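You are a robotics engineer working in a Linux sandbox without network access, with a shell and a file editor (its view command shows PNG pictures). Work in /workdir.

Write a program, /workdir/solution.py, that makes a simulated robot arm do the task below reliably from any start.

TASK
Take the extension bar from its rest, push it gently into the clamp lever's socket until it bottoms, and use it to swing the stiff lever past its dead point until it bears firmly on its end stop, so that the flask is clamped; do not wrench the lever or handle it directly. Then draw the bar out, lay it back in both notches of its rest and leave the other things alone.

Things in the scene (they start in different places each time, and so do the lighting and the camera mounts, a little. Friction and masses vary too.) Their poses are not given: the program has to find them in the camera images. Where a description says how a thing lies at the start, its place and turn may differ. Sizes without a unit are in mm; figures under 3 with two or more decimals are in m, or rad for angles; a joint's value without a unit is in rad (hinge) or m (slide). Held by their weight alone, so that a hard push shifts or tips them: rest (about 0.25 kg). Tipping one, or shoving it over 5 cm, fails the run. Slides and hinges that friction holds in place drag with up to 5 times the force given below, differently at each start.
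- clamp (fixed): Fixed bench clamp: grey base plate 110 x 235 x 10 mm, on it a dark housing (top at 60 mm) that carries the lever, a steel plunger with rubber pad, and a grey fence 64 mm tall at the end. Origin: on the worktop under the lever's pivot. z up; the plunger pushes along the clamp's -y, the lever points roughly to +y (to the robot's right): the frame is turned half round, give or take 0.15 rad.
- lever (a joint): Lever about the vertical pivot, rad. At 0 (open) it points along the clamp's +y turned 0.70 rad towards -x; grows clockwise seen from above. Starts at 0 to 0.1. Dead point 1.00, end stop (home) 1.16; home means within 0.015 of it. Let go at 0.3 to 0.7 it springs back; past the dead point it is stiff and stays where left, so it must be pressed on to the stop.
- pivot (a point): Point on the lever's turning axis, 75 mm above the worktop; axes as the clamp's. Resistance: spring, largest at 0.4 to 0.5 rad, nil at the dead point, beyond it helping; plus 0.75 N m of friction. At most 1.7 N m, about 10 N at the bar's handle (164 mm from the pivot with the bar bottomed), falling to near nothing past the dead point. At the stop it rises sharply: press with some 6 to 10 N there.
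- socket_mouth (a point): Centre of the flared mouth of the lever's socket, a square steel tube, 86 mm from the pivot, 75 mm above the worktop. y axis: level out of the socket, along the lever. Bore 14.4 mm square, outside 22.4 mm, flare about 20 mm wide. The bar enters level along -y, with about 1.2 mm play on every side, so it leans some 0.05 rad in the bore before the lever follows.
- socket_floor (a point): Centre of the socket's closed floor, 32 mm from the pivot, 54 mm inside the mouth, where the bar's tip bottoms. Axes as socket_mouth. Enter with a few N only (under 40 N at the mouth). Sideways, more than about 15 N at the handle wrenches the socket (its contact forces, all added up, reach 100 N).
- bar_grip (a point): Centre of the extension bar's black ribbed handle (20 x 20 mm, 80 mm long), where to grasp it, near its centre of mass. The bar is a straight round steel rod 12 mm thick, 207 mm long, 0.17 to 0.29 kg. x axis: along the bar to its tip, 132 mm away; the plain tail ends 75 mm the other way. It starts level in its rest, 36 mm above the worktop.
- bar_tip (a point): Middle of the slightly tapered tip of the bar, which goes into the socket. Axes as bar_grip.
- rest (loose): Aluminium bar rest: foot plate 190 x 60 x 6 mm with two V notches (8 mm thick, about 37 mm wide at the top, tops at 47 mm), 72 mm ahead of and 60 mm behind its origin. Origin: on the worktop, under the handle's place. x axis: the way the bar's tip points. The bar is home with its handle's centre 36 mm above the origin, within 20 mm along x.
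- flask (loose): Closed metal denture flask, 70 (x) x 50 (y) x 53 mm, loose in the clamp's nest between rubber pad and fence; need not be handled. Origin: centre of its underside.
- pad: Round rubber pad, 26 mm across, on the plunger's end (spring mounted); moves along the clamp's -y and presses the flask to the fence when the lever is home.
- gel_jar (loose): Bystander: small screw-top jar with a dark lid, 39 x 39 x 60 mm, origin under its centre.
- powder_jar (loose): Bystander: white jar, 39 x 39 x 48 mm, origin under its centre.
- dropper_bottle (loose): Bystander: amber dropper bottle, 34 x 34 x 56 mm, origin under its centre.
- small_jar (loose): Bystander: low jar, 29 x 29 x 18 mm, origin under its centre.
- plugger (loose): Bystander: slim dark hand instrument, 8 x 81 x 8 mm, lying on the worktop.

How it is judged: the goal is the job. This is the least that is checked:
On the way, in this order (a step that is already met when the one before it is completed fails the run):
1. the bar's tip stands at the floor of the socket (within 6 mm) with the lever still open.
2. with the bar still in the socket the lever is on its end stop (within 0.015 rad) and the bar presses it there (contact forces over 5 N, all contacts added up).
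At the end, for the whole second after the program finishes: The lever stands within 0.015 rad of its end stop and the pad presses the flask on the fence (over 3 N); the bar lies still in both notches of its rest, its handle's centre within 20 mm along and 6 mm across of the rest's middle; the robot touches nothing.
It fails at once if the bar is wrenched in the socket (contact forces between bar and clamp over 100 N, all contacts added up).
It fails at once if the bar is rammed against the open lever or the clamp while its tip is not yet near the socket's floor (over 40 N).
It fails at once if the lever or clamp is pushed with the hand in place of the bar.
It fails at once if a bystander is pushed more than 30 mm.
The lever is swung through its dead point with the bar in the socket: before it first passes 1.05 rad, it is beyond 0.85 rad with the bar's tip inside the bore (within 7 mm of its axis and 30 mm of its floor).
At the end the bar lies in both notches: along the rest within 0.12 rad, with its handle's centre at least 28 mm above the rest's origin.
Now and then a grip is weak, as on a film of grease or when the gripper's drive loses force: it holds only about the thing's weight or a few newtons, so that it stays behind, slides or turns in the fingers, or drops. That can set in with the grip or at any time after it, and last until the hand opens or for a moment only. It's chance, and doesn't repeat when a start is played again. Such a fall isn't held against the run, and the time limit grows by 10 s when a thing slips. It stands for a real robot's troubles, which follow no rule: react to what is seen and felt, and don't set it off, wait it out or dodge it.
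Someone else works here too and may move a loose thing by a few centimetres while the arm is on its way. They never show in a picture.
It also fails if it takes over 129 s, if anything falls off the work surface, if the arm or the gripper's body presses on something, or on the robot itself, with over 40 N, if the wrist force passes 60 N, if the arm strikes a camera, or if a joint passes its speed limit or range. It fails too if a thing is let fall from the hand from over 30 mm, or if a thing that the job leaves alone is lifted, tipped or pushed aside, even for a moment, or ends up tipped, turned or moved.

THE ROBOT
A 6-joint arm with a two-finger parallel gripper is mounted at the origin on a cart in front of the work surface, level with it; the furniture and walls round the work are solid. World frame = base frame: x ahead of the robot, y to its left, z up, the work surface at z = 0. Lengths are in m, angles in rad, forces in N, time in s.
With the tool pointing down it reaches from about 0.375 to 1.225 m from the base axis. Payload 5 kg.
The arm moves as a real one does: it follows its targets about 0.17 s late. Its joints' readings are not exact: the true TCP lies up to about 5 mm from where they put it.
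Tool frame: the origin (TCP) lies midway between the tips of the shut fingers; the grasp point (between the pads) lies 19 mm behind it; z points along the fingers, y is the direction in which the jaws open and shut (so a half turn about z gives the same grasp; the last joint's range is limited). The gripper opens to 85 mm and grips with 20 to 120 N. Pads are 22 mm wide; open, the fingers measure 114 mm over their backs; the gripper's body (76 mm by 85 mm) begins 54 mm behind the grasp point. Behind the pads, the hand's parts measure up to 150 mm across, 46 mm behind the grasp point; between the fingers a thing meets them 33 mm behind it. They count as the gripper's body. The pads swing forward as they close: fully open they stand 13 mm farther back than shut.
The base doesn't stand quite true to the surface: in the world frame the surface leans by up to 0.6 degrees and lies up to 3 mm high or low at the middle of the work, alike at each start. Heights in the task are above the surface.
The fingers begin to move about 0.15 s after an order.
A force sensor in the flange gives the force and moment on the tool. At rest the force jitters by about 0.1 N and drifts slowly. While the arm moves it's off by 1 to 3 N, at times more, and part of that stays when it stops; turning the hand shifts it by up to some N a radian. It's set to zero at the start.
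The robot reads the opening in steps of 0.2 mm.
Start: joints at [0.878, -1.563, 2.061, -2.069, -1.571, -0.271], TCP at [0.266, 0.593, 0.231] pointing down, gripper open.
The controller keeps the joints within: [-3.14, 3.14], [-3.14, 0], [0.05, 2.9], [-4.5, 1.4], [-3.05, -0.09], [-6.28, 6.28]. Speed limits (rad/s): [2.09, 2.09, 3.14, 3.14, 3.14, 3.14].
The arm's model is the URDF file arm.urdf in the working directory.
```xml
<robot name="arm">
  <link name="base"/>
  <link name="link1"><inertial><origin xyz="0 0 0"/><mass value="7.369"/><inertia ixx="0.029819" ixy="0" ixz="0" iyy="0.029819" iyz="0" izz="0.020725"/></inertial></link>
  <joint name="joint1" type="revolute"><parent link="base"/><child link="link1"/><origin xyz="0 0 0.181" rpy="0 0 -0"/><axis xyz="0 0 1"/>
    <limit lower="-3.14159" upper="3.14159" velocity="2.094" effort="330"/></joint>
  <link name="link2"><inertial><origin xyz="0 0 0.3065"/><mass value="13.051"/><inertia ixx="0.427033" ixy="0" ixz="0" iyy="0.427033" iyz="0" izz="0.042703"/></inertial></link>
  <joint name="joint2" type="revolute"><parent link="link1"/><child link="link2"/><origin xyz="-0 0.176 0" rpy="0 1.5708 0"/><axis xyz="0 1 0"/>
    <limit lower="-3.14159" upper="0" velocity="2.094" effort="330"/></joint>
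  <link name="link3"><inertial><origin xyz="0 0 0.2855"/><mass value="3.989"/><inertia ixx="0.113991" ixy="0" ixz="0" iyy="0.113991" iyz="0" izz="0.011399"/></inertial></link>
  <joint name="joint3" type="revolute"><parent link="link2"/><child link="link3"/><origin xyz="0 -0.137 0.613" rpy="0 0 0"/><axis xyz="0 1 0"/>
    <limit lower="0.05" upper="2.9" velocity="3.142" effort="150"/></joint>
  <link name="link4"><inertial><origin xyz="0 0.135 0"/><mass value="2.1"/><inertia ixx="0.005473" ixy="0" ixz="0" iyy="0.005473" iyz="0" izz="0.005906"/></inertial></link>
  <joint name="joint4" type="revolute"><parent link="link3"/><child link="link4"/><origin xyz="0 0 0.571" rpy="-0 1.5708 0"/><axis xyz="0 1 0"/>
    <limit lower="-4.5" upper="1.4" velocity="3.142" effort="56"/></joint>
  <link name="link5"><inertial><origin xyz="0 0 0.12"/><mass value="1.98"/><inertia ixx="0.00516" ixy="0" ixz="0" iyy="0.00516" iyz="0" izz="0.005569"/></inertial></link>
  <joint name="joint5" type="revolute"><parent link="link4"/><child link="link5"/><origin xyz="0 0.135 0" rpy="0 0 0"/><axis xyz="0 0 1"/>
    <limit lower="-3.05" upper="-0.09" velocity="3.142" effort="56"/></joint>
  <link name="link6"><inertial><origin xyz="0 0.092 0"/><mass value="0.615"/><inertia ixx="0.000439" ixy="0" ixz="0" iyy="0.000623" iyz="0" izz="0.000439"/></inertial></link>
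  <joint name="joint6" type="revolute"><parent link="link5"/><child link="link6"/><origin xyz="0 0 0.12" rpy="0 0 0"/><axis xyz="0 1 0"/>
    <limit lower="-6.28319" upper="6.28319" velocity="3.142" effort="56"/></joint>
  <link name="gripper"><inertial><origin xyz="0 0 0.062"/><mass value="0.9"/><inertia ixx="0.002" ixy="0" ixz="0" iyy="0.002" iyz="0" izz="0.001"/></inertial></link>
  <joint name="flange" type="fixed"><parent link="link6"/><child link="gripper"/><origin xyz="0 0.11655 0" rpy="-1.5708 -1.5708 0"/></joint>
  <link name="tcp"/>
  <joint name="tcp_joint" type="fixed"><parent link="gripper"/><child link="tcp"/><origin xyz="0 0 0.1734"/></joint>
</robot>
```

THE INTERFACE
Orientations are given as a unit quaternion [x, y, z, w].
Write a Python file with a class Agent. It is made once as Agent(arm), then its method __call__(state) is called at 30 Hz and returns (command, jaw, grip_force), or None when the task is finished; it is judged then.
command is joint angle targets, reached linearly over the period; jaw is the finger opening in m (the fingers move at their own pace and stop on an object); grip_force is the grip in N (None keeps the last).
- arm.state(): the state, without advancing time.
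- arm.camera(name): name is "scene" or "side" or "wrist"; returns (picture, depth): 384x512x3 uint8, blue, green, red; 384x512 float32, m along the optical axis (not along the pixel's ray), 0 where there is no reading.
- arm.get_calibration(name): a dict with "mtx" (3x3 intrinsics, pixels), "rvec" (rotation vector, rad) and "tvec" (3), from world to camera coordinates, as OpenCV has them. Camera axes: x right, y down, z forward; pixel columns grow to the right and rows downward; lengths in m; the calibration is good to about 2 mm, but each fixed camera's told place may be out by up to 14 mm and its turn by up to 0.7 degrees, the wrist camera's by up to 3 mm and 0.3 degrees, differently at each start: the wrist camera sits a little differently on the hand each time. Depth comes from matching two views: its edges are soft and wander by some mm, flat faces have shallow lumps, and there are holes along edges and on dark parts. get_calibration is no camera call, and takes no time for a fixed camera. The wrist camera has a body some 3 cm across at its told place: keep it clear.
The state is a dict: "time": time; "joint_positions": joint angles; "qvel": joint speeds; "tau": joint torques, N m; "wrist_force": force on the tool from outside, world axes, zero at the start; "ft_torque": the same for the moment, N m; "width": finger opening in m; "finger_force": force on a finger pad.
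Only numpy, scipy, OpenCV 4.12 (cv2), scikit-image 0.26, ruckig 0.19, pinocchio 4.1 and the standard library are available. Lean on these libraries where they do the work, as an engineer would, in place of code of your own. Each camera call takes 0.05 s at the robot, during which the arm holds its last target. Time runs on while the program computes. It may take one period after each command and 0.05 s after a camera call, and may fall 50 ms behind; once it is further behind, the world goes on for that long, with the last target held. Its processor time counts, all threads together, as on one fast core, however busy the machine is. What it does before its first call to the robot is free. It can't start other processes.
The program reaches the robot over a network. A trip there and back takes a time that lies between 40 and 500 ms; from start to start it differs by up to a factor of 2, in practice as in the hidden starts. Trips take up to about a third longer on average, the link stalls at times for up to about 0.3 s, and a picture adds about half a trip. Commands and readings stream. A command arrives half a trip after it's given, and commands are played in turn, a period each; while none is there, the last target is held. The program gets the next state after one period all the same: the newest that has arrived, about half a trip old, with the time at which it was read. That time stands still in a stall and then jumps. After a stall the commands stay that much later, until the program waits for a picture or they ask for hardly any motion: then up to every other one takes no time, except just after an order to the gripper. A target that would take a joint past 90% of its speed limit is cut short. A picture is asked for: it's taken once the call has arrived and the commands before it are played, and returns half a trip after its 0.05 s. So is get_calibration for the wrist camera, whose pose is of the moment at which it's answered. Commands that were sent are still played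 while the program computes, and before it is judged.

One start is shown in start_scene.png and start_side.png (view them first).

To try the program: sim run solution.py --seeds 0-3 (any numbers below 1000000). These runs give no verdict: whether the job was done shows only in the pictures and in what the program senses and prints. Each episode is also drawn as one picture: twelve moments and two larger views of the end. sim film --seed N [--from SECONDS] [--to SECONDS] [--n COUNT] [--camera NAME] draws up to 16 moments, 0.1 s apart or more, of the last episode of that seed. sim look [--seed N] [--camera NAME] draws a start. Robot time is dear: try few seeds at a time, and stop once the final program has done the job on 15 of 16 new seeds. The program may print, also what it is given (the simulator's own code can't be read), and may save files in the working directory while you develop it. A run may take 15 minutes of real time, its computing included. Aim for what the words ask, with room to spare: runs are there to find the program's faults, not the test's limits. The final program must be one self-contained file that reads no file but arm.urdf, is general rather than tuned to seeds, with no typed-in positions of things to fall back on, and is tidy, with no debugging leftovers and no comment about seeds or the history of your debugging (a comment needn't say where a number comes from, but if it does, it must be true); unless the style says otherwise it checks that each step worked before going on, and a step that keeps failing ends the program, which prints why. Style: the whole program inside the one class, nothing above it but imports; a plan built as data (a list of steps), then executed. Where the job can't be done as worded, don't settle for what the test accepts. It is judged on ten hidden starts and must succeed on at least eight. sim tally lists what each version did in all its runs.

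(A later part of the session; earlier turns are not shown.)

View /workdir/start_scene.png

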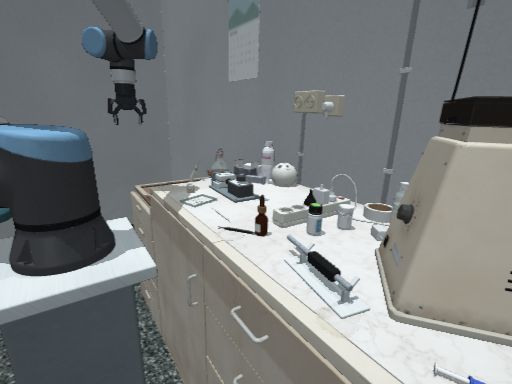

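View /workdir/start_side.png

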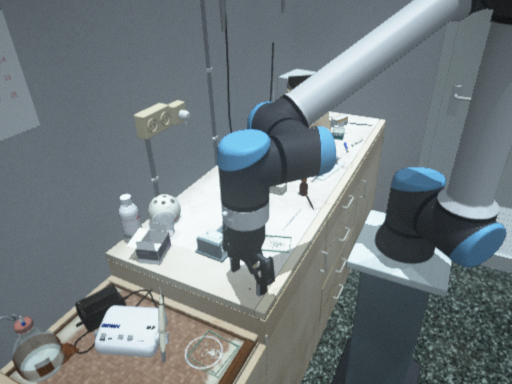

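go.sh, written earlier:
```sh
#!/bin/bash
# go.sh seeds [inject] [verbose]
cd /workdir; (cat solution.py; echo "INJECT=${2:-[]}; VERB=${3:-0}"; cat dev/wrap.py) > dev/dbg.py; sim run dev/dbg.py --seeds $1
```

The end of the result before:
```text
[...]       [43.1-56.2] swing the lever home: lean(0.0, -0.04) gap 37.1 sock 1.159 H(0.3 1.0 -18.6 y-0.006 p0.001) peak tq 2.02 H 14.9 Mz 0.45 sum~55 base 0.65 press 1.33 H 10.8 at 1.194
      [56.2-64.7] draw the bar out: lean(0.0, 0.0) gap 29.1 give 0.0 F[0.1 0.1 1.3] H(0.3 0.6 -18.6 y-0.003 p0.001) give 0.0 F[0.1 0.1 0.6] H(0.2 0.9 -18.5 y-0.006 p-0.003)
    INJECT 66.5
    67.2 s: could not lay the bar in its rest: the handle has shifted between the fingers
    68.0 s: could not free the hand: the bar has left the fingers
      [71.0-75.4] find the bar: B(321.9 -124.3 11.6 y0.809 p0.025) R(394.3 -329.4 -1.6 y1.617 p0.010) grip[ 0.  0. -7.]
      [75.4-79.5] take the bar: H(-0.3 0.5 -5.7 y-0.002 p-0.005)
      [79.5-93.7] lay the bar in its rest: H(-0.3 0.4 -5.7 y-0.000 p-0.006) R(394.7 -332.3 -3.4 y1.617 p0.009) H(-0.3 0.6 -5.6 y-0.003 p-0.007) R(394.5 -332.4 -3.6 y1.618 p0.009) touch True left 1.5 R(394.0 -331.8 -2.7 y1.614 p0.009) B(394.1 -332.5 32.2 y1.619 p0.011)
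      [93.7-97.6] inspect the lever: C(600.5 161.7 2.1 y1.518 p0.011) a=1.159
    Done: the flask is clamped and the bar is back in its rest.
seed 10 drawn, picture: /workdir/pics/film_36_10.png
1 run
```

```bash
cd /workdir; python3 dev/pl.py data/r16.pkl 50 100
```

View /workdir/m2.png

View /workdir/m1.png

```text
0.0 get ready; 0.8 find the clamp; 3.3 align the camera; 7.8 survey the room round the lever; 12.0 find a clear way for the bar; 12.7 find the rest; 14.5 find the bar; 18.3 take the bar; 22.1 bottom the bar in the socket; 25.5 free the hand; 29.1 find the bar; 32.1 take the bar; 36.0 bottom the bar in the socket; 52.2 swing the lever home; 59.8 free the hand; 63.4 measure the lever; 64.5 find the bar; 68.3 take the bar; 71.2 bottom the bar in the socket; 77.0 free the hand; 81.6 measure the lever; 82.8 find the bar; 86.5 take the bar; 89.5 bottom the bar in the socket; 95.3 free the hand; 107.0 measure the lever; 108.8 find the bar; 112.7 take the bar; 116.6 bottom the bar in the socket;
```

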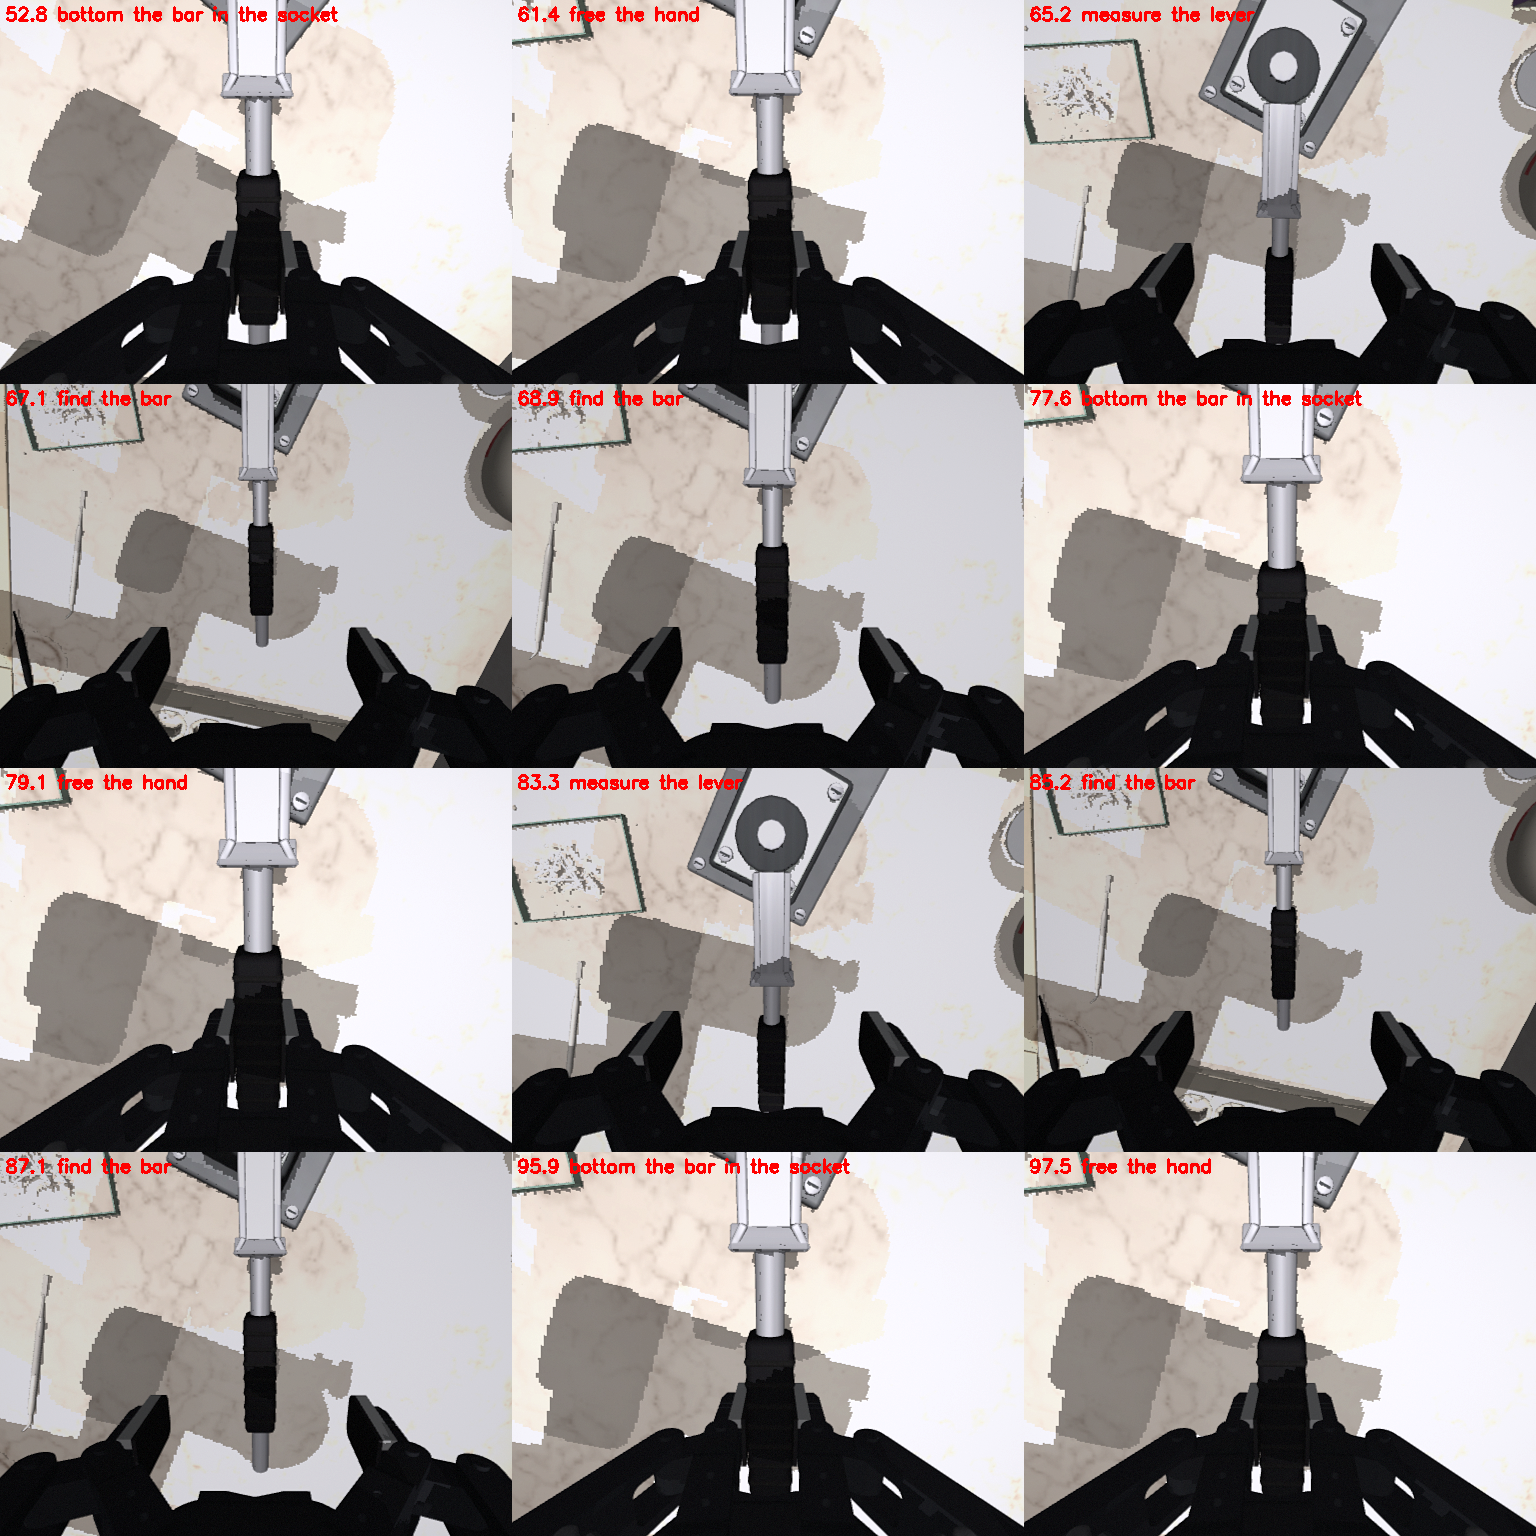

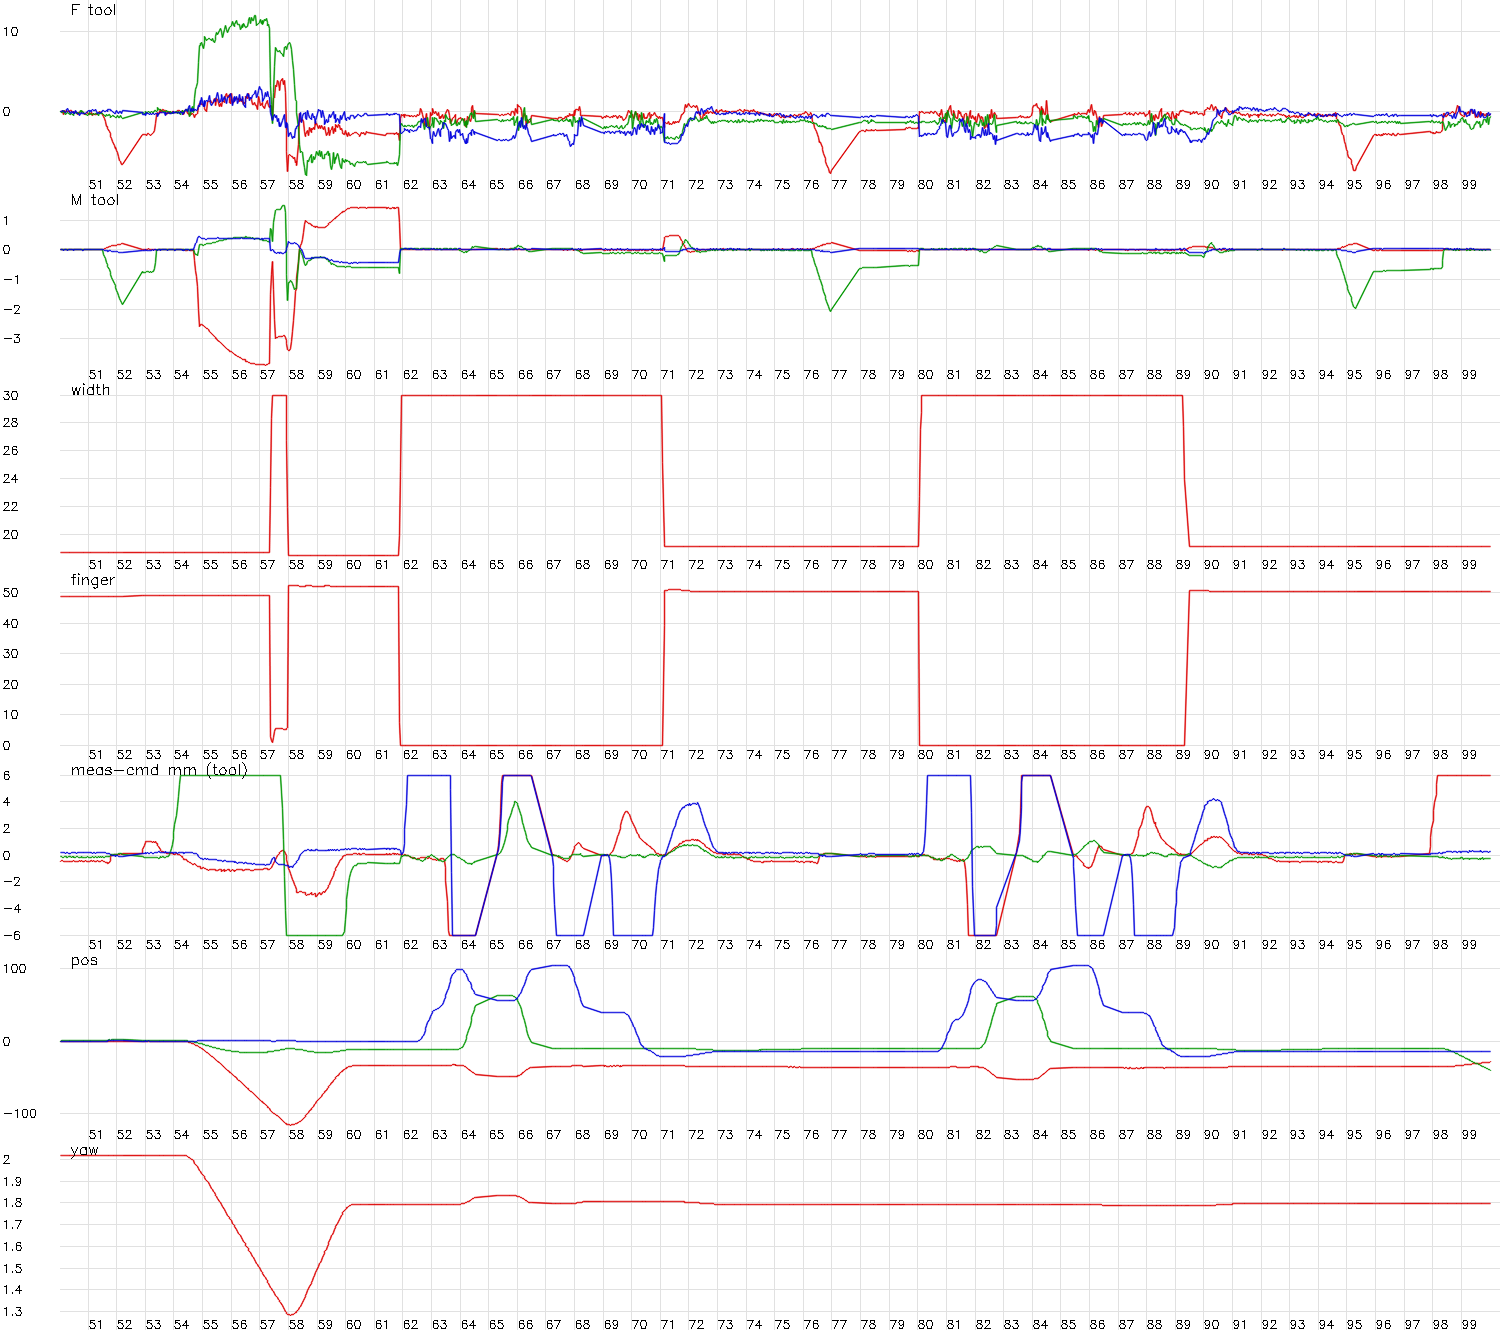

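```bash
cd /workdir; cat > dev/holds.py <<'E'
import sys,time; sys.path.insert(0,'dev'); sys.path.insert(0,'.')
from u import *
from solution import Agent
a=Agent(None)
f=lambda p: None if p is None else '(%.1f %.1f %.1f y%.3f p%.3f)'%(*(p.translation*1e3),a.heading(p),p.rotation[2,0])
for fn in sys.argv[1:]:
  for im,dp,_,st,tag,mount,K,hold,clamp in pickle.load(open(fn,'rb'))[0]:
    if hold is None: continue
    a.intrinsics=K;a.mount=pin.SE3(mount);v,u=np.mgrid[:384,:512];a.rays=np.stack([u,v,u*0+1],-1)@np.linalg.inv(K).T
    a.hold=pin.SE3(hold);a.clamp=pin.SE3(clamp);V=a.make_view(im,dp,pin.SE3(fk(st['joint_positions'])));h=a.measure_hold(V)
    print(round(st['time'],1),tag[:10],f(a.hold),f(h),h and round(a.bar_support(V,V.hand*h),3))
E
PYTHONPATH=dev python3 - <<'E'
from ed import *
rep("solid=self.smooth(depth, 0.012) & ~in_hand)","in_hand=in_hand, solid=self.smooth(depth, 0.012) & ~in_hand)")
cut("        close = (np.linalg.norm(view.points - bar","        rays = points - view.camera",'''        x, y, z = self.local(self.clamp, view.points).transpose(2, 0, 1)
        socket = (np.hypot(x, y) < self.MOUTH + 0.004) & (np.abs(z - self.SOCKET_HEIGHT) < 0.02)
        near = (np.linalg.norm(view.points - bar.translation, axis=2) < 0.16) & (view.height > 0.009) & ~socket
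        points, grey, in_hand = view.points[near], view.grey[near], view.in_hand[near]
''')
rep("            rod &= (x > 0.004 - self.TAIL) & (x < self.TIP - 0.004)\n","            rod &= (x > np.where(in_hand, 0.0, 0.004 - self.TAIL)) & (x < self.TIP - 0.004)\n")
save()
E
python3 dev/holds.py data/r16.pkl data/r17.pkl
```

```text
22.7 take the b (0.0 -0.0 -19.0 y-0.000 p-0.000) (0.2 -0.3 -18.8 y0.003 p-0.002) 0.064
36.6 take the b (-0.0 0.0 -5.9 y-0.000 p0.000) (0.3 -0.0 -4.8 y-0.001 p-0.002) 0.078
40.1 bottom the (0.2 -0.4 -4.9 y0.003 p-0.001) (0.4 -0.3 -4.9 y0.001 p-0.003) 0.078
41.9 bottom the (0.4 -0.4 -5.1 y0.002 p0.000) (0.3 -0.0 -4.8 y-0.002 p-0.003) 0.078
52.8 bottom the (0.3 -0.2 -4.9 y-0.000 p-0.002) None None
61.4 free the h (0.3 -0.2 -4.9 y-0.000 p-0.002) (1.1 -0.6 -4.4 y0.001 p0.003) 0.04
77.6 bottom the (0.0 -0.0 -19.0 y-0.000 p-0.000) None None
79.1 free the h (0.0 -0.0 -19.0 y-0.000 p-0.000) None None
95.9 bottom the (-0.0 0.0 -19.0 y0.000 p0.000) None None
97.5 free the h (-0.0 0.0 -19.0 y0.000 p0.000) None None
117.4 take the b (0.0 -0.0 -6.0 y0.000 p0.000) (0.4 -0.2 -5.3 y0.002 p0.000) 0.078
120.1 bottom the (0.4 -0.3 -5.3 y0.003 p0.000) (0.6 0.0 -5.3 y-0.001 p-0.002) 0.078
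121.8 bottom the (0.6 -0.2 -5.4 y0.001 p-0.001) (0.3 -0.2 -5.2 y0.002 p-0.003) 0.078
24.7 take the b (0.0 -0.0 -19.0 y-0.000 p-0.000) (0.4 0.6 -18.5 y-0.003 p-0.002) 0.066
29.6 bottom the (0.4 0.6 -18.5 y-0.003 p-0.002) (0.3 0.6 -18.5 y-0.002 p-0.002) 0.066
31.7 bottom the (0.3 0.6 -18.5 y-0.002 p-0.002) (0.3 0.8 -18.5 y-0.005 p-0.002) 0.066
43.1 bottom the (0.3 0.8 -18.5 y-0.005 p-0.002) (0.3 1.0 -18.6 y-0.009 p-0.001) 0.034
56.2 swing the  (0.3 0.8 -18.5 y-0.005 p-0.002) (0.3 1.0 -18.6 y-0.006 p0.001) 0.046
59.9 draw the b (0.3 0.8 -18.5 y-0.005 p-0.002) (0.3 0.6 -18.6 y-0.003 p0.001) 0.056
64.7 draw the b (0.3 0.8 -18.5 y-0.005 p-0.002) (0.2 0.9 -18.5 y-0.006 p-0.003) 0.066
79.5 take the b (-0.0 -0.0 -7.0 y0.000 p0.000) (-0.3 0.7 -5.6 y-0.003 p-0.006) 0.074
83.5 lay the ba (-0.3 0.5 -5.7 y-0.002 p-0.005) (-0.3 0.8 -5.7 y-0.004 p-0.006) 0.074
85.2 lay the ba (-0.3 0.4 -5.7 y-0.000 p-0.006) (-0.3 0.8 -5.7 y-0.006 p-0.007) 0.074
```

```bash
cd /workdir; cat > dev/dbgfit.py <<'E'
import sys,time; sys.path.insert(0,'dev'); sys.path.insert(0,'.')
from u import *
from solution import Agent
a=Agent(None);o=[]
for im,dp,_,st,tag,mount,K,hold,clamp in pickle.load(open('data/r16.pkl','rb'))[0]:
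    if round(st['time'],1) not in (52.8,77.6): continue
    a.intrinsics=K;a.mount=pin.SE3(mount);v,u=np.mgrid[:384,:512];a.rays=np.stack([u,v,u*0+1],-1)@np.linalg.inv(K).T
    a.hold=pin.SE3(hold);a.clamp=pin.SE3(clamp);V=a.make_view(im,dp,pin.SE3(fk(st['joint_positions'])))
    L=a.local(V.hand*a.hold,V.points);r=np.hypot(*a.local(a.clamp,V.points)[...,:2].transpose(2,0,1))
    for row in range(90,200,6):print(row,np.round(L[row,257]*1e3,1),round(r[row,257]*1e3,1))
    c=cv2.applyColorMap((np.clip((L[...,2]+.01)/.03,0,1)*255).astype(np.uint8),cv2.COLORMAP_TURBO);c[dp==0]//=2;o.append(cv2.resize(c[50:,170:350],None,fx=3,fy=3,interpolation=0))
    og=a.aimed
    def sp(*x): print('  step',np.round(x[0],4),np.round(x[1],3));return og(*x)
    a.aimed=sp;a.fit_bar(V,V.hand*a.hold);a.aimed=og
cv2.imwrite('m.png',np.hstack(o))
E
python3 dev/dbgfit.py
```

View /workdir/m.png

```text
90 [77.2  0.3 13. ] 87.5
96 [75.   0.3 14.2] 89.8
102 [72.5  0.4  6.1] 92.3
108 [70.1  0.5  6.4] 94.7
114 [67.6  0.5  5.8] 97.2
120 [65.   0.5  5.3] 99.7
126 [62.4  0.5  4.6] 102.3
132 [60.1  0.5  6.2] 104.7
138 [57.5  0.5  6.5] 107.2
144 [54.9  0.5  6.3] 109.8
150 [52.1  0.6  5.4] 112.6
156 [49.6  0.6  6.3] 115.1
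162 [46.7  0.6  5.4] 118.0
168 [44.2  0.6  6.1] 120.5
174 [41.   0.7  4.5] 123.7
180 [39.2  0.6  8.2] 125.5
186 [37.2  0.6 10.6] 127.5
192 [34.1  0.6  9.6] 130.6
198 [31.3  0.6  9.7] 133.4
  step [ 0.0341 -0.0001 -0.0006] [1.    0.003 0.014]
90 [77.3  0.2 14.1] 87.7
96 [75.3  0.3 13.7] 89.7
102 [73.1  0.4  5.4] 91.9
108 [70.8  0.4  4. ] 94.2
114 [68.7  0.4  5.6] 96.3
120 [66.5  0.4  5.3] 98.6
126 [64.2  0.5  5.3] 100.8
132 [61.9  0.5  5.5] 103.1
138 [59.5  0.5  4.6] 105.5
144 [57.3  0.5  5.6] 107.7
150 [55.   0.5  5.9] 110.0
156 [52.3  0.6  4.3] 112.7
162 [50.1  0.5  5.3] 114.9
168 [47.4  0.6  4.3] 117.6
174 [45.3  0.6  5.8] 119.7
180 [42.6  0.6  5.2] 122.4
186 [40.4  0.6  6.4] 124.6
192 [38.6  0.6  8.7] 126.4
198 [36.4  0.6  9.5] 128.6
  step [ 0.0346  0.0001 -0.0013] [1.    0.    0.028]
```

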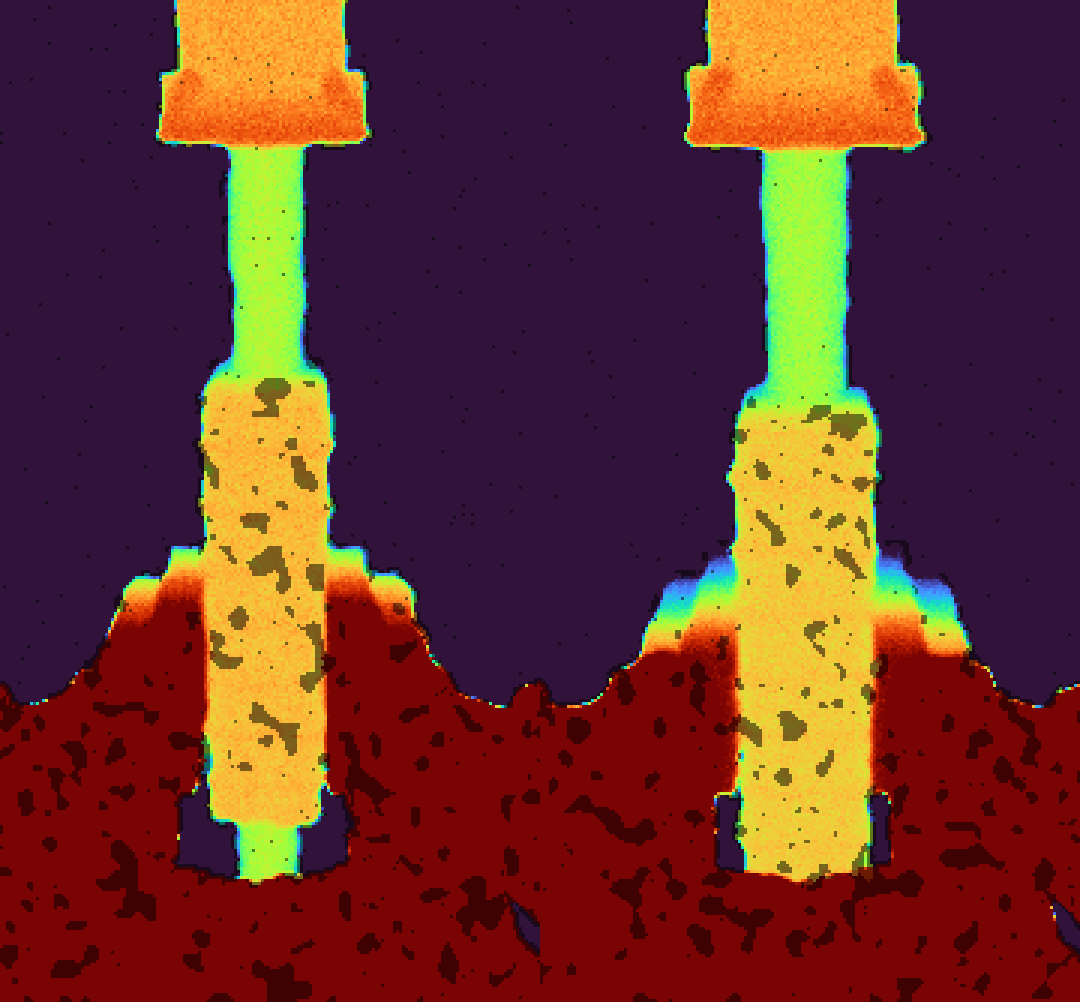

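```bash
cd /workdir; PYTHONPATH=dev python3 - <<'E'
from ed import *
rep("(np.hypot(x, y) < self.MOUTH + 0.004)","(np.hypot(x, y) < self.LIP + 0.004)")
rep("    OPEN_TURN, DEAD","    LIP = 0.0895             # the flare's rim, from the pivot\n    OPEN_TURN, DEAD")
rep("STAND_OFF = -0.010","STAND_OFF = -0.012")
rep('''np.clip(-x - 0.075, 0, 0.011)
        return np.minimum(self.box(x, y, -self.MOUTH / 2, self.MOUTH / 2, half_width)''','''np.clip(-x - 0.078, 0, 0.011)
        return np.minimum(self.box(x, y, -self.LIP / 2, self.LIP / 2, half_width)''')
rep("radius > self.MOUTH + 0.012","radius > self.LIP + 0.010")
rep("            shift = np.percentile(x[black], 99) - self.HALF_HANDLE\n","""            along = np.sort(x[black])
            unbroken = max(np.split(along, np.flatnonzero(np.diff(along) > 0.006) + 1), key=len)
            shift = np.percentile(unbroken, 99) - self.HALF_HANDLE
""")
save()
E
python3 dev/holds.py data/r16.pkl data/r17.pkl;  python3 dev/t15.py | cut -c1-200
```

```text
22.7 take the b (0.0 -0.0 -19.0 y-0.000 p-0.000) (0.2 -0.3 -18.8 y0.003 p-0.002) 0.064
36.6 take the b (-0.0 0.0 -5.9 y-0.000 p0.000) (0.3 -0.0 -4.8 y-0.001 p-0.002) 0.078
40.1 bottom the (0.2 -0.4 -4.9 y0.003 p-0.001) (0.4 -0.3 -4.9 y0.001 p-0.003) 0.078
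41.9 bottom the (0.4 -0.4 -5.1 y0.002 p0.000) (0.3 -0.0 -4.8 y-0.002 p-0.003) 0.078
52.8 bottom the (0.3 -0.2 -4.9 y-0.000 p-0.002) (0.0 0.9 -4.9 y-0.017 p-0.001) 0.038
61.4 free the h (0.3 -0.2 -4.9 y-0.000 p-0.002) (0.7 -0.4 -4.4 y-0.003 p0.003) 0.04
77.6 bottom the (0.0 -0.0 -19.0 y-0.000 p-0.000) (-0.0 -0.2 -18.2 y0.001 p-0.003) 0.03
79.1 free the h (0.0 -0.0 -19.0 y-0.000 p-0.000) (0.1 0.5 -18.1 y-0.012 p-0.005) 0.03
95.9 bottom the (-0.0 0.0 -19.0 y0.000 p0.000) (-0.1 0.3 -18.3 y-0.008 p-0.005) 0.03
97.5 free the h (-0.0 0.0 -19.0 y0.000 p0.000) (-0.1 0.2 -18.2 y-0.006 p-0.005) 0.032
117.4 take the b (0.0 -0.0 -6.0 y0.000 p0.000) (0.4 -0.2 -5.3 y0.002 p0.000) 0.078
120.1 bottom the (0.4 -0.3 -5.3 y0.003 p0.000) (0.6 0.0 -5.3 y-0.001 p-0.002) 0.078
121.8 bottom the (0.6 -0.2 -5.4 y0.001 p-0.001) (0.3 -0.2 -5.2 y0.002 p-0.003) 0.078
24.7 take the b (0.0 -0.0 -19.0 y-0.000 p-0.000) (0.4 0.6 -18.5 y-0.003 p-0.002) 0.066
29.6 bottom the (0.4 0.6 -18.5 y-0.003 p-0.002) (0.3 0.6 -18.5 y-0.002 p-0.002) 0.066
31.7 bottom the (0.3 0.6 -18.5 y-0.002 p-0.002) (0.3 0.8 -18.5 y-0.005 p-0.002) 0.066
43.1 bottom the (0.3 0.8 -18.5 y-0.005 p-0.002) (0.2 1.0 -18.7 y-0.009 p0.001) 0.034
56.2 swing the  (0.3 0.8 -18.5 y-0.005 p-0.002) (0.3 0.8 -18.6 y-0.003 p0.001) 0.046
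59.9 draw the b (0.3 0.8 -18.5 y-0.005 p-0.002) (0.3 0.6 -18.6 y-0.002 p0.001) 0.056
64.7 draw the b (0.3 0.8 -18.5 y-0.005 p-0.002) (0.2 0.9 -18.5 y-0.006 p-0.003) 0.066
79.5 take the b (-0.0 -0.0 -7.0 y0.000 p0.000) (-0.3 0.7 -5.6 y-0.003 p-0.006) 0.074
83.5 lay the ba (-0.3 0.5 -5.7 y-0.002 p-0.005) (-0.3 0.8 -5.7 y-0.004 p-0.006) 0.074
85.2 lay the ba (-0.3 0.4 -5.7 y-0.000 p-0.006) (-0.3 0.8 -5.7 y-0.006 p-0.007) 0.074
2 [None, (array([ 0.3997, -0.2903,  1.5498]), 0.072, True), (array([ 0.3969, -0.2899,  1.5223]), 0.1, True)]
6 [None, (array([ 0.3937, -0.2629,  1.2761]), 0.084, True), (array([ 0.3925, -0.2626,  1.2758]), 0.098, True)]
8 [None, None, (array([ 0.4552, -0.3414,  1.3766]), 0.096, True)]
9 [None, None, (array([ 0.4253, -0.3041,  1.2805]), 0.09, True)]
10 [None, None, (array([ 0.3904, -0.3296,  1.617 ]), 0.092, True)]
11 [None, None, (array([ 0.3513, -0.4225,  1.6767]), 0.086, True)]
12 [None, None, (array([ 0.3913, -0.2991,  1.335 ]), 0.098, True)]
13 [None, (array([ 0.4082, -0.2802,  1.3404]), 0.076, True), (array([ 0.4048, -0.2801,  1.3156]), 0.098, True)]
14 [None, None, (array([ 0.4056, -0.2864,  1.6653]), 0.092, True)]
15 [None, None, (array([ 0.4169, -0.3464,  1.6102]), 0.096, True)]
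16 [None, None, (array([ 0.3977, -0.3617,  1.3642]), 0.09, True)]
17 [None, (array([ 0.4664, -0.3467,  1.3426]), 0.062, True), (array([ 0.4636, -0.3462,  1.3114]), 0.074, True)]
18 [None, None, (array([ 0.4711, -0.3254,  1.8079]), 0.088, True)]
19 [None, (array([ 0.4942, -0.3202,  1.5315]), 0.052, True), (array([ 0.4939, -0.3206,  1.5143]), 0.082, True)]
20 [None, None, (array([ 0.3899, -0.3293,  1.449 ]), 0.096, True)]
21 [None, None, (array([ 0.4426, -0.2802,  1.8777]), 0.096, True)]
```

```bash
cd /workdir; PYTHONPATH=dev python3 - <<'E'
from ed import *
rep("from itertools import product","from itertools import pairwise, product")
cut("    def draw_bar(self):","    def lay_bar",'''    def draw_bar(self):
        yield from self.slide(self.depth(), self.STAND_OFF, self.slide_lean(self.angle), 0.02)
        yield from self.check_hold()

''')
rep('''"""Move the bar along the bore, giving way to sideways forces."""''','''"""Move the bar along the bore, giving way to sideways forces; look at the grip midway."""''')
cut("        if (yield from self.follow(pose, start, end, speed, 0.03","\n    # ------------------------------------------------------------------ forces",'''        passes_midway = min(start, end) < self.MIDWAY < max(start, end)
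        for here, there in pairwise((start, self.MIDWAY, end) if passes_midway else (start, end)):
            if (yield from self.follow(pose, here, there, speed, 0.05, lambda: np.linalg.norm(self.bar_force()) > 9.0)):
                yield from self.move(self.hand, 0.03)
                raise self.Trouble("the bar binds")
            if there != end:
                yield from self.check_hold()
''')
rep("    USABLE_PLAY","    MIDWAY = 0.032\n    USABLE_PLAY")
rep('''                yield from self.set_bar_down()
''','''                yield from self.set_bar_down(self.fit_rest(view, self.rest))
''')
cut("    def set_bar_down(self):","    def carry(",'''    def set_bar_down(self, rest):
        """Put a badly held bar in its rest if that is seen right below, or else on clear worktop."""
        if rest is not None and abs(self.hold.rotation[2, 0]) < 0.2:
            x, y, z = self.local(rest, self.bar.translation)
            if np.hypot(x, y) < 0.03:
                self.rest = rest
                yield from self.move_bar(rest * self.frame(z=max(z, self.REST_HEIGHT + 0.015)), 0.05)
                yield from self.lower_into_rest()
                return
        if self.depth() > self.STAND_OFF:
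            back = self.bar.rotation[:, 0] * (self.STAND_OFF - self.depth())
            yield from self.move(self.frame(*back[:2]) * self.target, 0.02)
        # How far the bar reaches beyond the fingertips: at its ends, and between the pads.
        ends = [self.hold.act(np.array([x, 0, 0])) for x in (-self.TAIL, self.TIP)]
        droop = max(end[2] for end in ends) + self.GRASP_DEPTH
        sunk = np.interp(0.0, *np.transpose(ends)[::2]) + self.HALF_WIDTH
        upright = self.frame(z=-self.GRASP_DEPTH) * self.DOWN
        spot = self.clear_spot() * self.frame(z=self.GRASP_DEPTH + 0.006 + max(0.0, sunk))
        yield from self.carry(spot, upright.inverse(), max(0.0, droop))
        yield from self.move(spot * upright, 0.06)

''')
rep("self.obstacles(0.03, unseen=0.1), routes","self.obstacles(0.04, unseen=0.2), routes")
rep("yield from self.move(pose * hold.inverse(), 0.3)","yield from self.move(pose * hold.inverse(), 0.25)")
cut("        bar = self.fit_bar(view, view.hand * self.hold)\n","        return bar and",'''        expected = view.hand * self.hold
        bar = self.fit_bar(view, expected)
        if bar is None or self.distance(bar, expected) > 0.004:
            guesses = [view.hand * self.aimed([shift, 0, -0.012], [1, 0, np.tan(pitch)], [0, 0, -1])
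                       for shift, pitch in product((-0.035, 0.0, 0.035), np.arange(-0.4, 1.1, 0.2))]
            bar = self.likeliest_bar(view, [bar] + [self.fit_bar(view, guess) for guess in guesses])
''')
rep("return bar and view.hand.actInv(bar)","return None if bar is None else view.hand.actInv(bar)")
rep("self.bar_support(view, bar) >= 0.018","self.bar_support(view, bar) >= 0.012")
rep('''        rows, columns = np.vstack(measure.find_contours(height, top - drop, mask=~hidden)).T
''','''        rows, columns = np.vstack([np.empty((0, 2)), *measure.find_contours(height, top - drop, mask=~hidden)]).T
''')
cut("        x, y, z = self.local(self.clamp, view.points).transpose","        rays = points - view.camera",'''        near = (np.linalg.norm(view.points - bar.translation, axis=2) < 0.16) & (view.height > 0.009)
        x, y, z = self.local(self.clamp, view.points[near]).T
        near[near] = (np.hypot(x, y) > self.LIP + 0.004) | (np.abs(z - self.SOCKET_HEIGHT) > 0.02)
        points, grey, in_hand = view.points[near], view.grey[near], view.in_hand[near]
''')
save()
E
python3 -c "
from solution import *
t=spatial.KDTree(Agent.columns(np.empty((0,3)),0),balanced_tree=False);print(Agent.clearance(t,Agent.FINGERS,[Agent.DOWN],.004))"
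dev/go.sh 11 '[("swing",3.0,.3,.03)]'; dev/go.sh 12 '[("bottom",1.5,.13,.022),("draw",3.5,.3,.0215)]'
```

```text
0.004
seed 11: ran (122.14 s, 2.17 s of it while the program computed)
  peaks (forces smoothed over 0.04 s; joint_speed as a share of its limit): {'wrist_N': 15.13, 'joint_speed': 0.48}
  printed:
      [1.1-4.3] find the clamp: C(541.5 169.4 2.4 y1.198 p0.010) a=0.073
      [4.3-9.4] align the camera: C(540.1 170.3 1.6 y1.198 p0.011) a=0.074
      [13.9-14.2] find a clear way for the bar: lean(0.0, -0.13) gap 12.8 lean(0.0, -0.04) gap 47.1 lean(0.0, 0.0) gap inf
      [14.2-16.6] find the rest: B(351.6 -419.3 29.6 y1.687 p0.010) R(350.7 -415.1 -3.5 y1.668 p0.008)
      [16.6-21.1] find the bar: B(348.7 -420.9 31.1 y1.666 p0.005) R(348.8 -416.9 -4.4 y1.665 p0.008) grip[ 15.   0. -19.]
    file 18
      [21.1-25.2] take the bar: H(-15.0 -0.3 -18.7 y0.000 p-0.001)
      [25.2-26.2] bottom the bar in the socket: lean(0.0, -0.13) gap 12.8
    26.2 s: could not bottom the bar in the socket: the handle has shifted between the fingers
    26.3 s: could not free the hand: the bar has left the fingers
      [29.2-33.1] find the bar: B(349.6 -419.3 30.6 y1.674 p0.009) R(349.1 -416.2 -4.2 y1.667 p0.008) grip[-15.   0. -19.]
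      [33.1-37.3] take the bar: H(15.0 -0.3 -18.6 y0.001 p-0.001)
      [37.3-57.1] bottom the bar in the socket: lean(0.0, -0.13) gap 12.8 H(15.2 -0.2 -18.5 y-0.002 p-0.002) H(15.1 -0.2 -18.6 y-0.001 p-0.001) H(15.0 -0.5 -18.5 y0.002 p-0.004) give 0.0 F[1.  1.2 0.7] touch True left 3.5 H(15.2 -1.0 -18.7 y0.010 p0.001)
    INJECT 60.1
      [57.1-62.1] swing the lever home: lean(0.0, -0.04) gap 47.1 peak tq 1.47 H 10.3 Mz 0.39 sum~41
    62.1 s: could not swing the lever home: the handle has shifted between the fingers
      [62.1-66.2] free the hand: H(15.1 -0.3 -18.5 y-0.009 p0.005)
      [66.2-68.2] measure the lever: C(540.1 170.6 1.5 y1.198 p0.011) a=0.233
      [68.2-72.3] find the bar: B(556.3 5.1 67.1 y1.672 p0.086) RNone grip[  0.   0. -19.]
      [74.7-81.5] bottom the bar in the socket: lean(0.0, 0.0) gap 46.0 give 0.0 F[0. 0. 0.] touch True left 3.8 H(0.0 -0.4 -18.2 y0.003 p-0.004)
      [81.5-94.2] swing the lever home: lean(0.0, -0.04) gap 47.4 sock 1.166 H(0.1 0.2 -18.2 y-0.006 p-0.003) peak tq 1.96 H 13.9 Mz 0.36 sum~54 base 0.55 press 1.31 H 10.2 at 1.199
      [94.2-101.5] draw the bar out: lean(0.0, 0.0) gap inf H(0.1 -0.6 -18.0 y0.008 p-0.006) give 0.0 F[0.1 0.  1.4] H(0.1 -0.4 -18.1 y0.004 p-0.005)
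      [101.5-116.0] lay the bar in its rest: H(-0.1 -0.3 -18.2 y0.002 p-0.004) R(348.8 -416.5 -4.6 y1.667 p0.008) H(0.0 -0.4 -18.1 y0.004 p-0.006) R(348.6 -416.7 -4.8 y1.667 p0.008) touch True left 1.7 R(348.9 -416.4 -4.1 y1.667 p0.008) B(348.7 -416.5 31.5 y1.667 p0.006)
      [116.0-120.4] inspect the lever: C(540.0 170.6 1.5 y1.198 p0.007) a=1.162
    Done: the flask is clamped and the bar is back in its rest.
seed 11 drawn, picture: /workdir/pics/film_37_11.png
1 run
seed 12: ran (111.29 s, 1.55 s of it while the program computed)
  peaks (forces smoothed over 0.04 s; joint_speed as a share of its limit): {'wrist_N': 17.03, 'joint_speed': 0.42}
  printed:
      [0.6-3.6] find the clamp: C(562.1 259.7 5.1 y1.807 p0.009) a=0.067
      [3.6-7.7] align the camera: C(564.6 259.2 4.7 y1.807 p0.007) a=0.066
      [11.6-11.7] find a clear way for the bar: lean(0.0, 0.0) gap 28.6 lean(0.0, -0.04) gap inf lean(0.0, 0.0) gap inf
      [11.7-13.9] find the rest: B(392.7 -299.4 33.6 y1.336 p0.008) R(393.7 -294.8 -0.1 y1.334 p0.009)
      [13.9-17.6] find the bar: B(393.5 -300.2 34.4 y1.335 p0.010) R(394.3 -295.3 -0.9 y1.335 p0.009) grip[-28.   0. -19.]
    file 19
      [17.6-21.2] take the bar: H(27.7 0.4 -19.0 y0.003 p0.006)
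    INJECT 22.7
      [21.2-23.4] bottom the bar in the socket: lean(0.0, 0.0) gap 28.6
    23.4 s: could not bottom the bar in the socket: the handle has shifted between the fingers
    23.4 s: could not free the hand: the bar has left the fingers
      [26.2-29.9] find the bar: B(459.3 -202.5 10.6 y1.857 p0.007) R(395.3 -294.5 -0.0 y1.338 p0.008) grip[15.   0.  -5.8]
      [29.9-33.6] take the bar: H(-14.7 0.7 -5.0 y-0.000 p-0.002)
      [33.6-52.0] bottom the bar in the socket: lean(0.0, 0.0) gap 28.6 H(-15.0 0.5 -5.0 y0.002 p-0.003) H(-14.6 0.6 -4.9 y0.001 p-0.004) H(-14.7 0.5 -5.2 y0.002 p0.000) give 0.0 F[0.2 0.2 0.9] touch True left 3.2 H(-14.8 0.9 -5.2 y-0.004 p0.000)
      [52.0-65.2] swing the lever home: lean(0.0, -0.04) gap inf sock 1.151 H(-14.7 1.4 -5.3 y-0.014 p0.001) peak tq 1.98 H 15.9 Mz 0.40 sum~50 base 0.55 press 1.31 H 11.9 at 1.190
    INJECT 68.7
      [65.2-69.4] draw the bar out: lean(0.0, 0.0) gap inf H(-14.6 0.7 -5.1 y-0.000 p-0.001) give 0.0 F[0.3 0.2 2.5]
    69.4 s: could not draw the bar out: the grip has gone slack
    69.7 s: could not free the hand: the bar has left the fingers
      [72.5-75.5] find the bar: B(517.9 60.7 33.9 y1.339 p0.343) RNone grip[  0.   0. -19.]
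      [75.5-79.2] take the bar: H(-1.4 0.9 -17.9 y-0.002 p0.157)
    79.2 s: could not take the bar: the bar has slid 1.8 mm and turned 0.16 rad in the fingers
      [79.2-86.4] free the hand: H(-1.6 0.5 -17.8 y0.003 p0.157) RNone
      [86.4-89.6] find the bar: B(533.9 20.1 12.8 y1.375 p0.006) RNone grip[ 0.   0.  -6.2]
      [89.6-93.2] take the bar: H(0.1 0.5 -5.3 y0.002 p-0.001)
      [93.2-106.8] lay the bar in its rest: H(0.4 0.4 -5.2 y0.002 p-0.003) R(394.9 -295.5 -0.8 y1.335 p0.010) H(0.3 0.6 -5.3 y-0.000 p-0.002) R(395.1 -295.9 -1.1 y1.334 p0.009) touch True left 1.9 R(394.7 -295.4 -0.7 y1.336 p0.009) B(394.7 -295.8 34.9 y1.335 p0.007)
      [106.8-109.7] inspect the lever: C(564.6 259.3 4.7 y1.807 p0.010) a=1.160
    Done: the flask is clamped and the bar is back in its rest.
seed 12 drawn, picture: /workdir/pics/film_38_12.png
1 run
```

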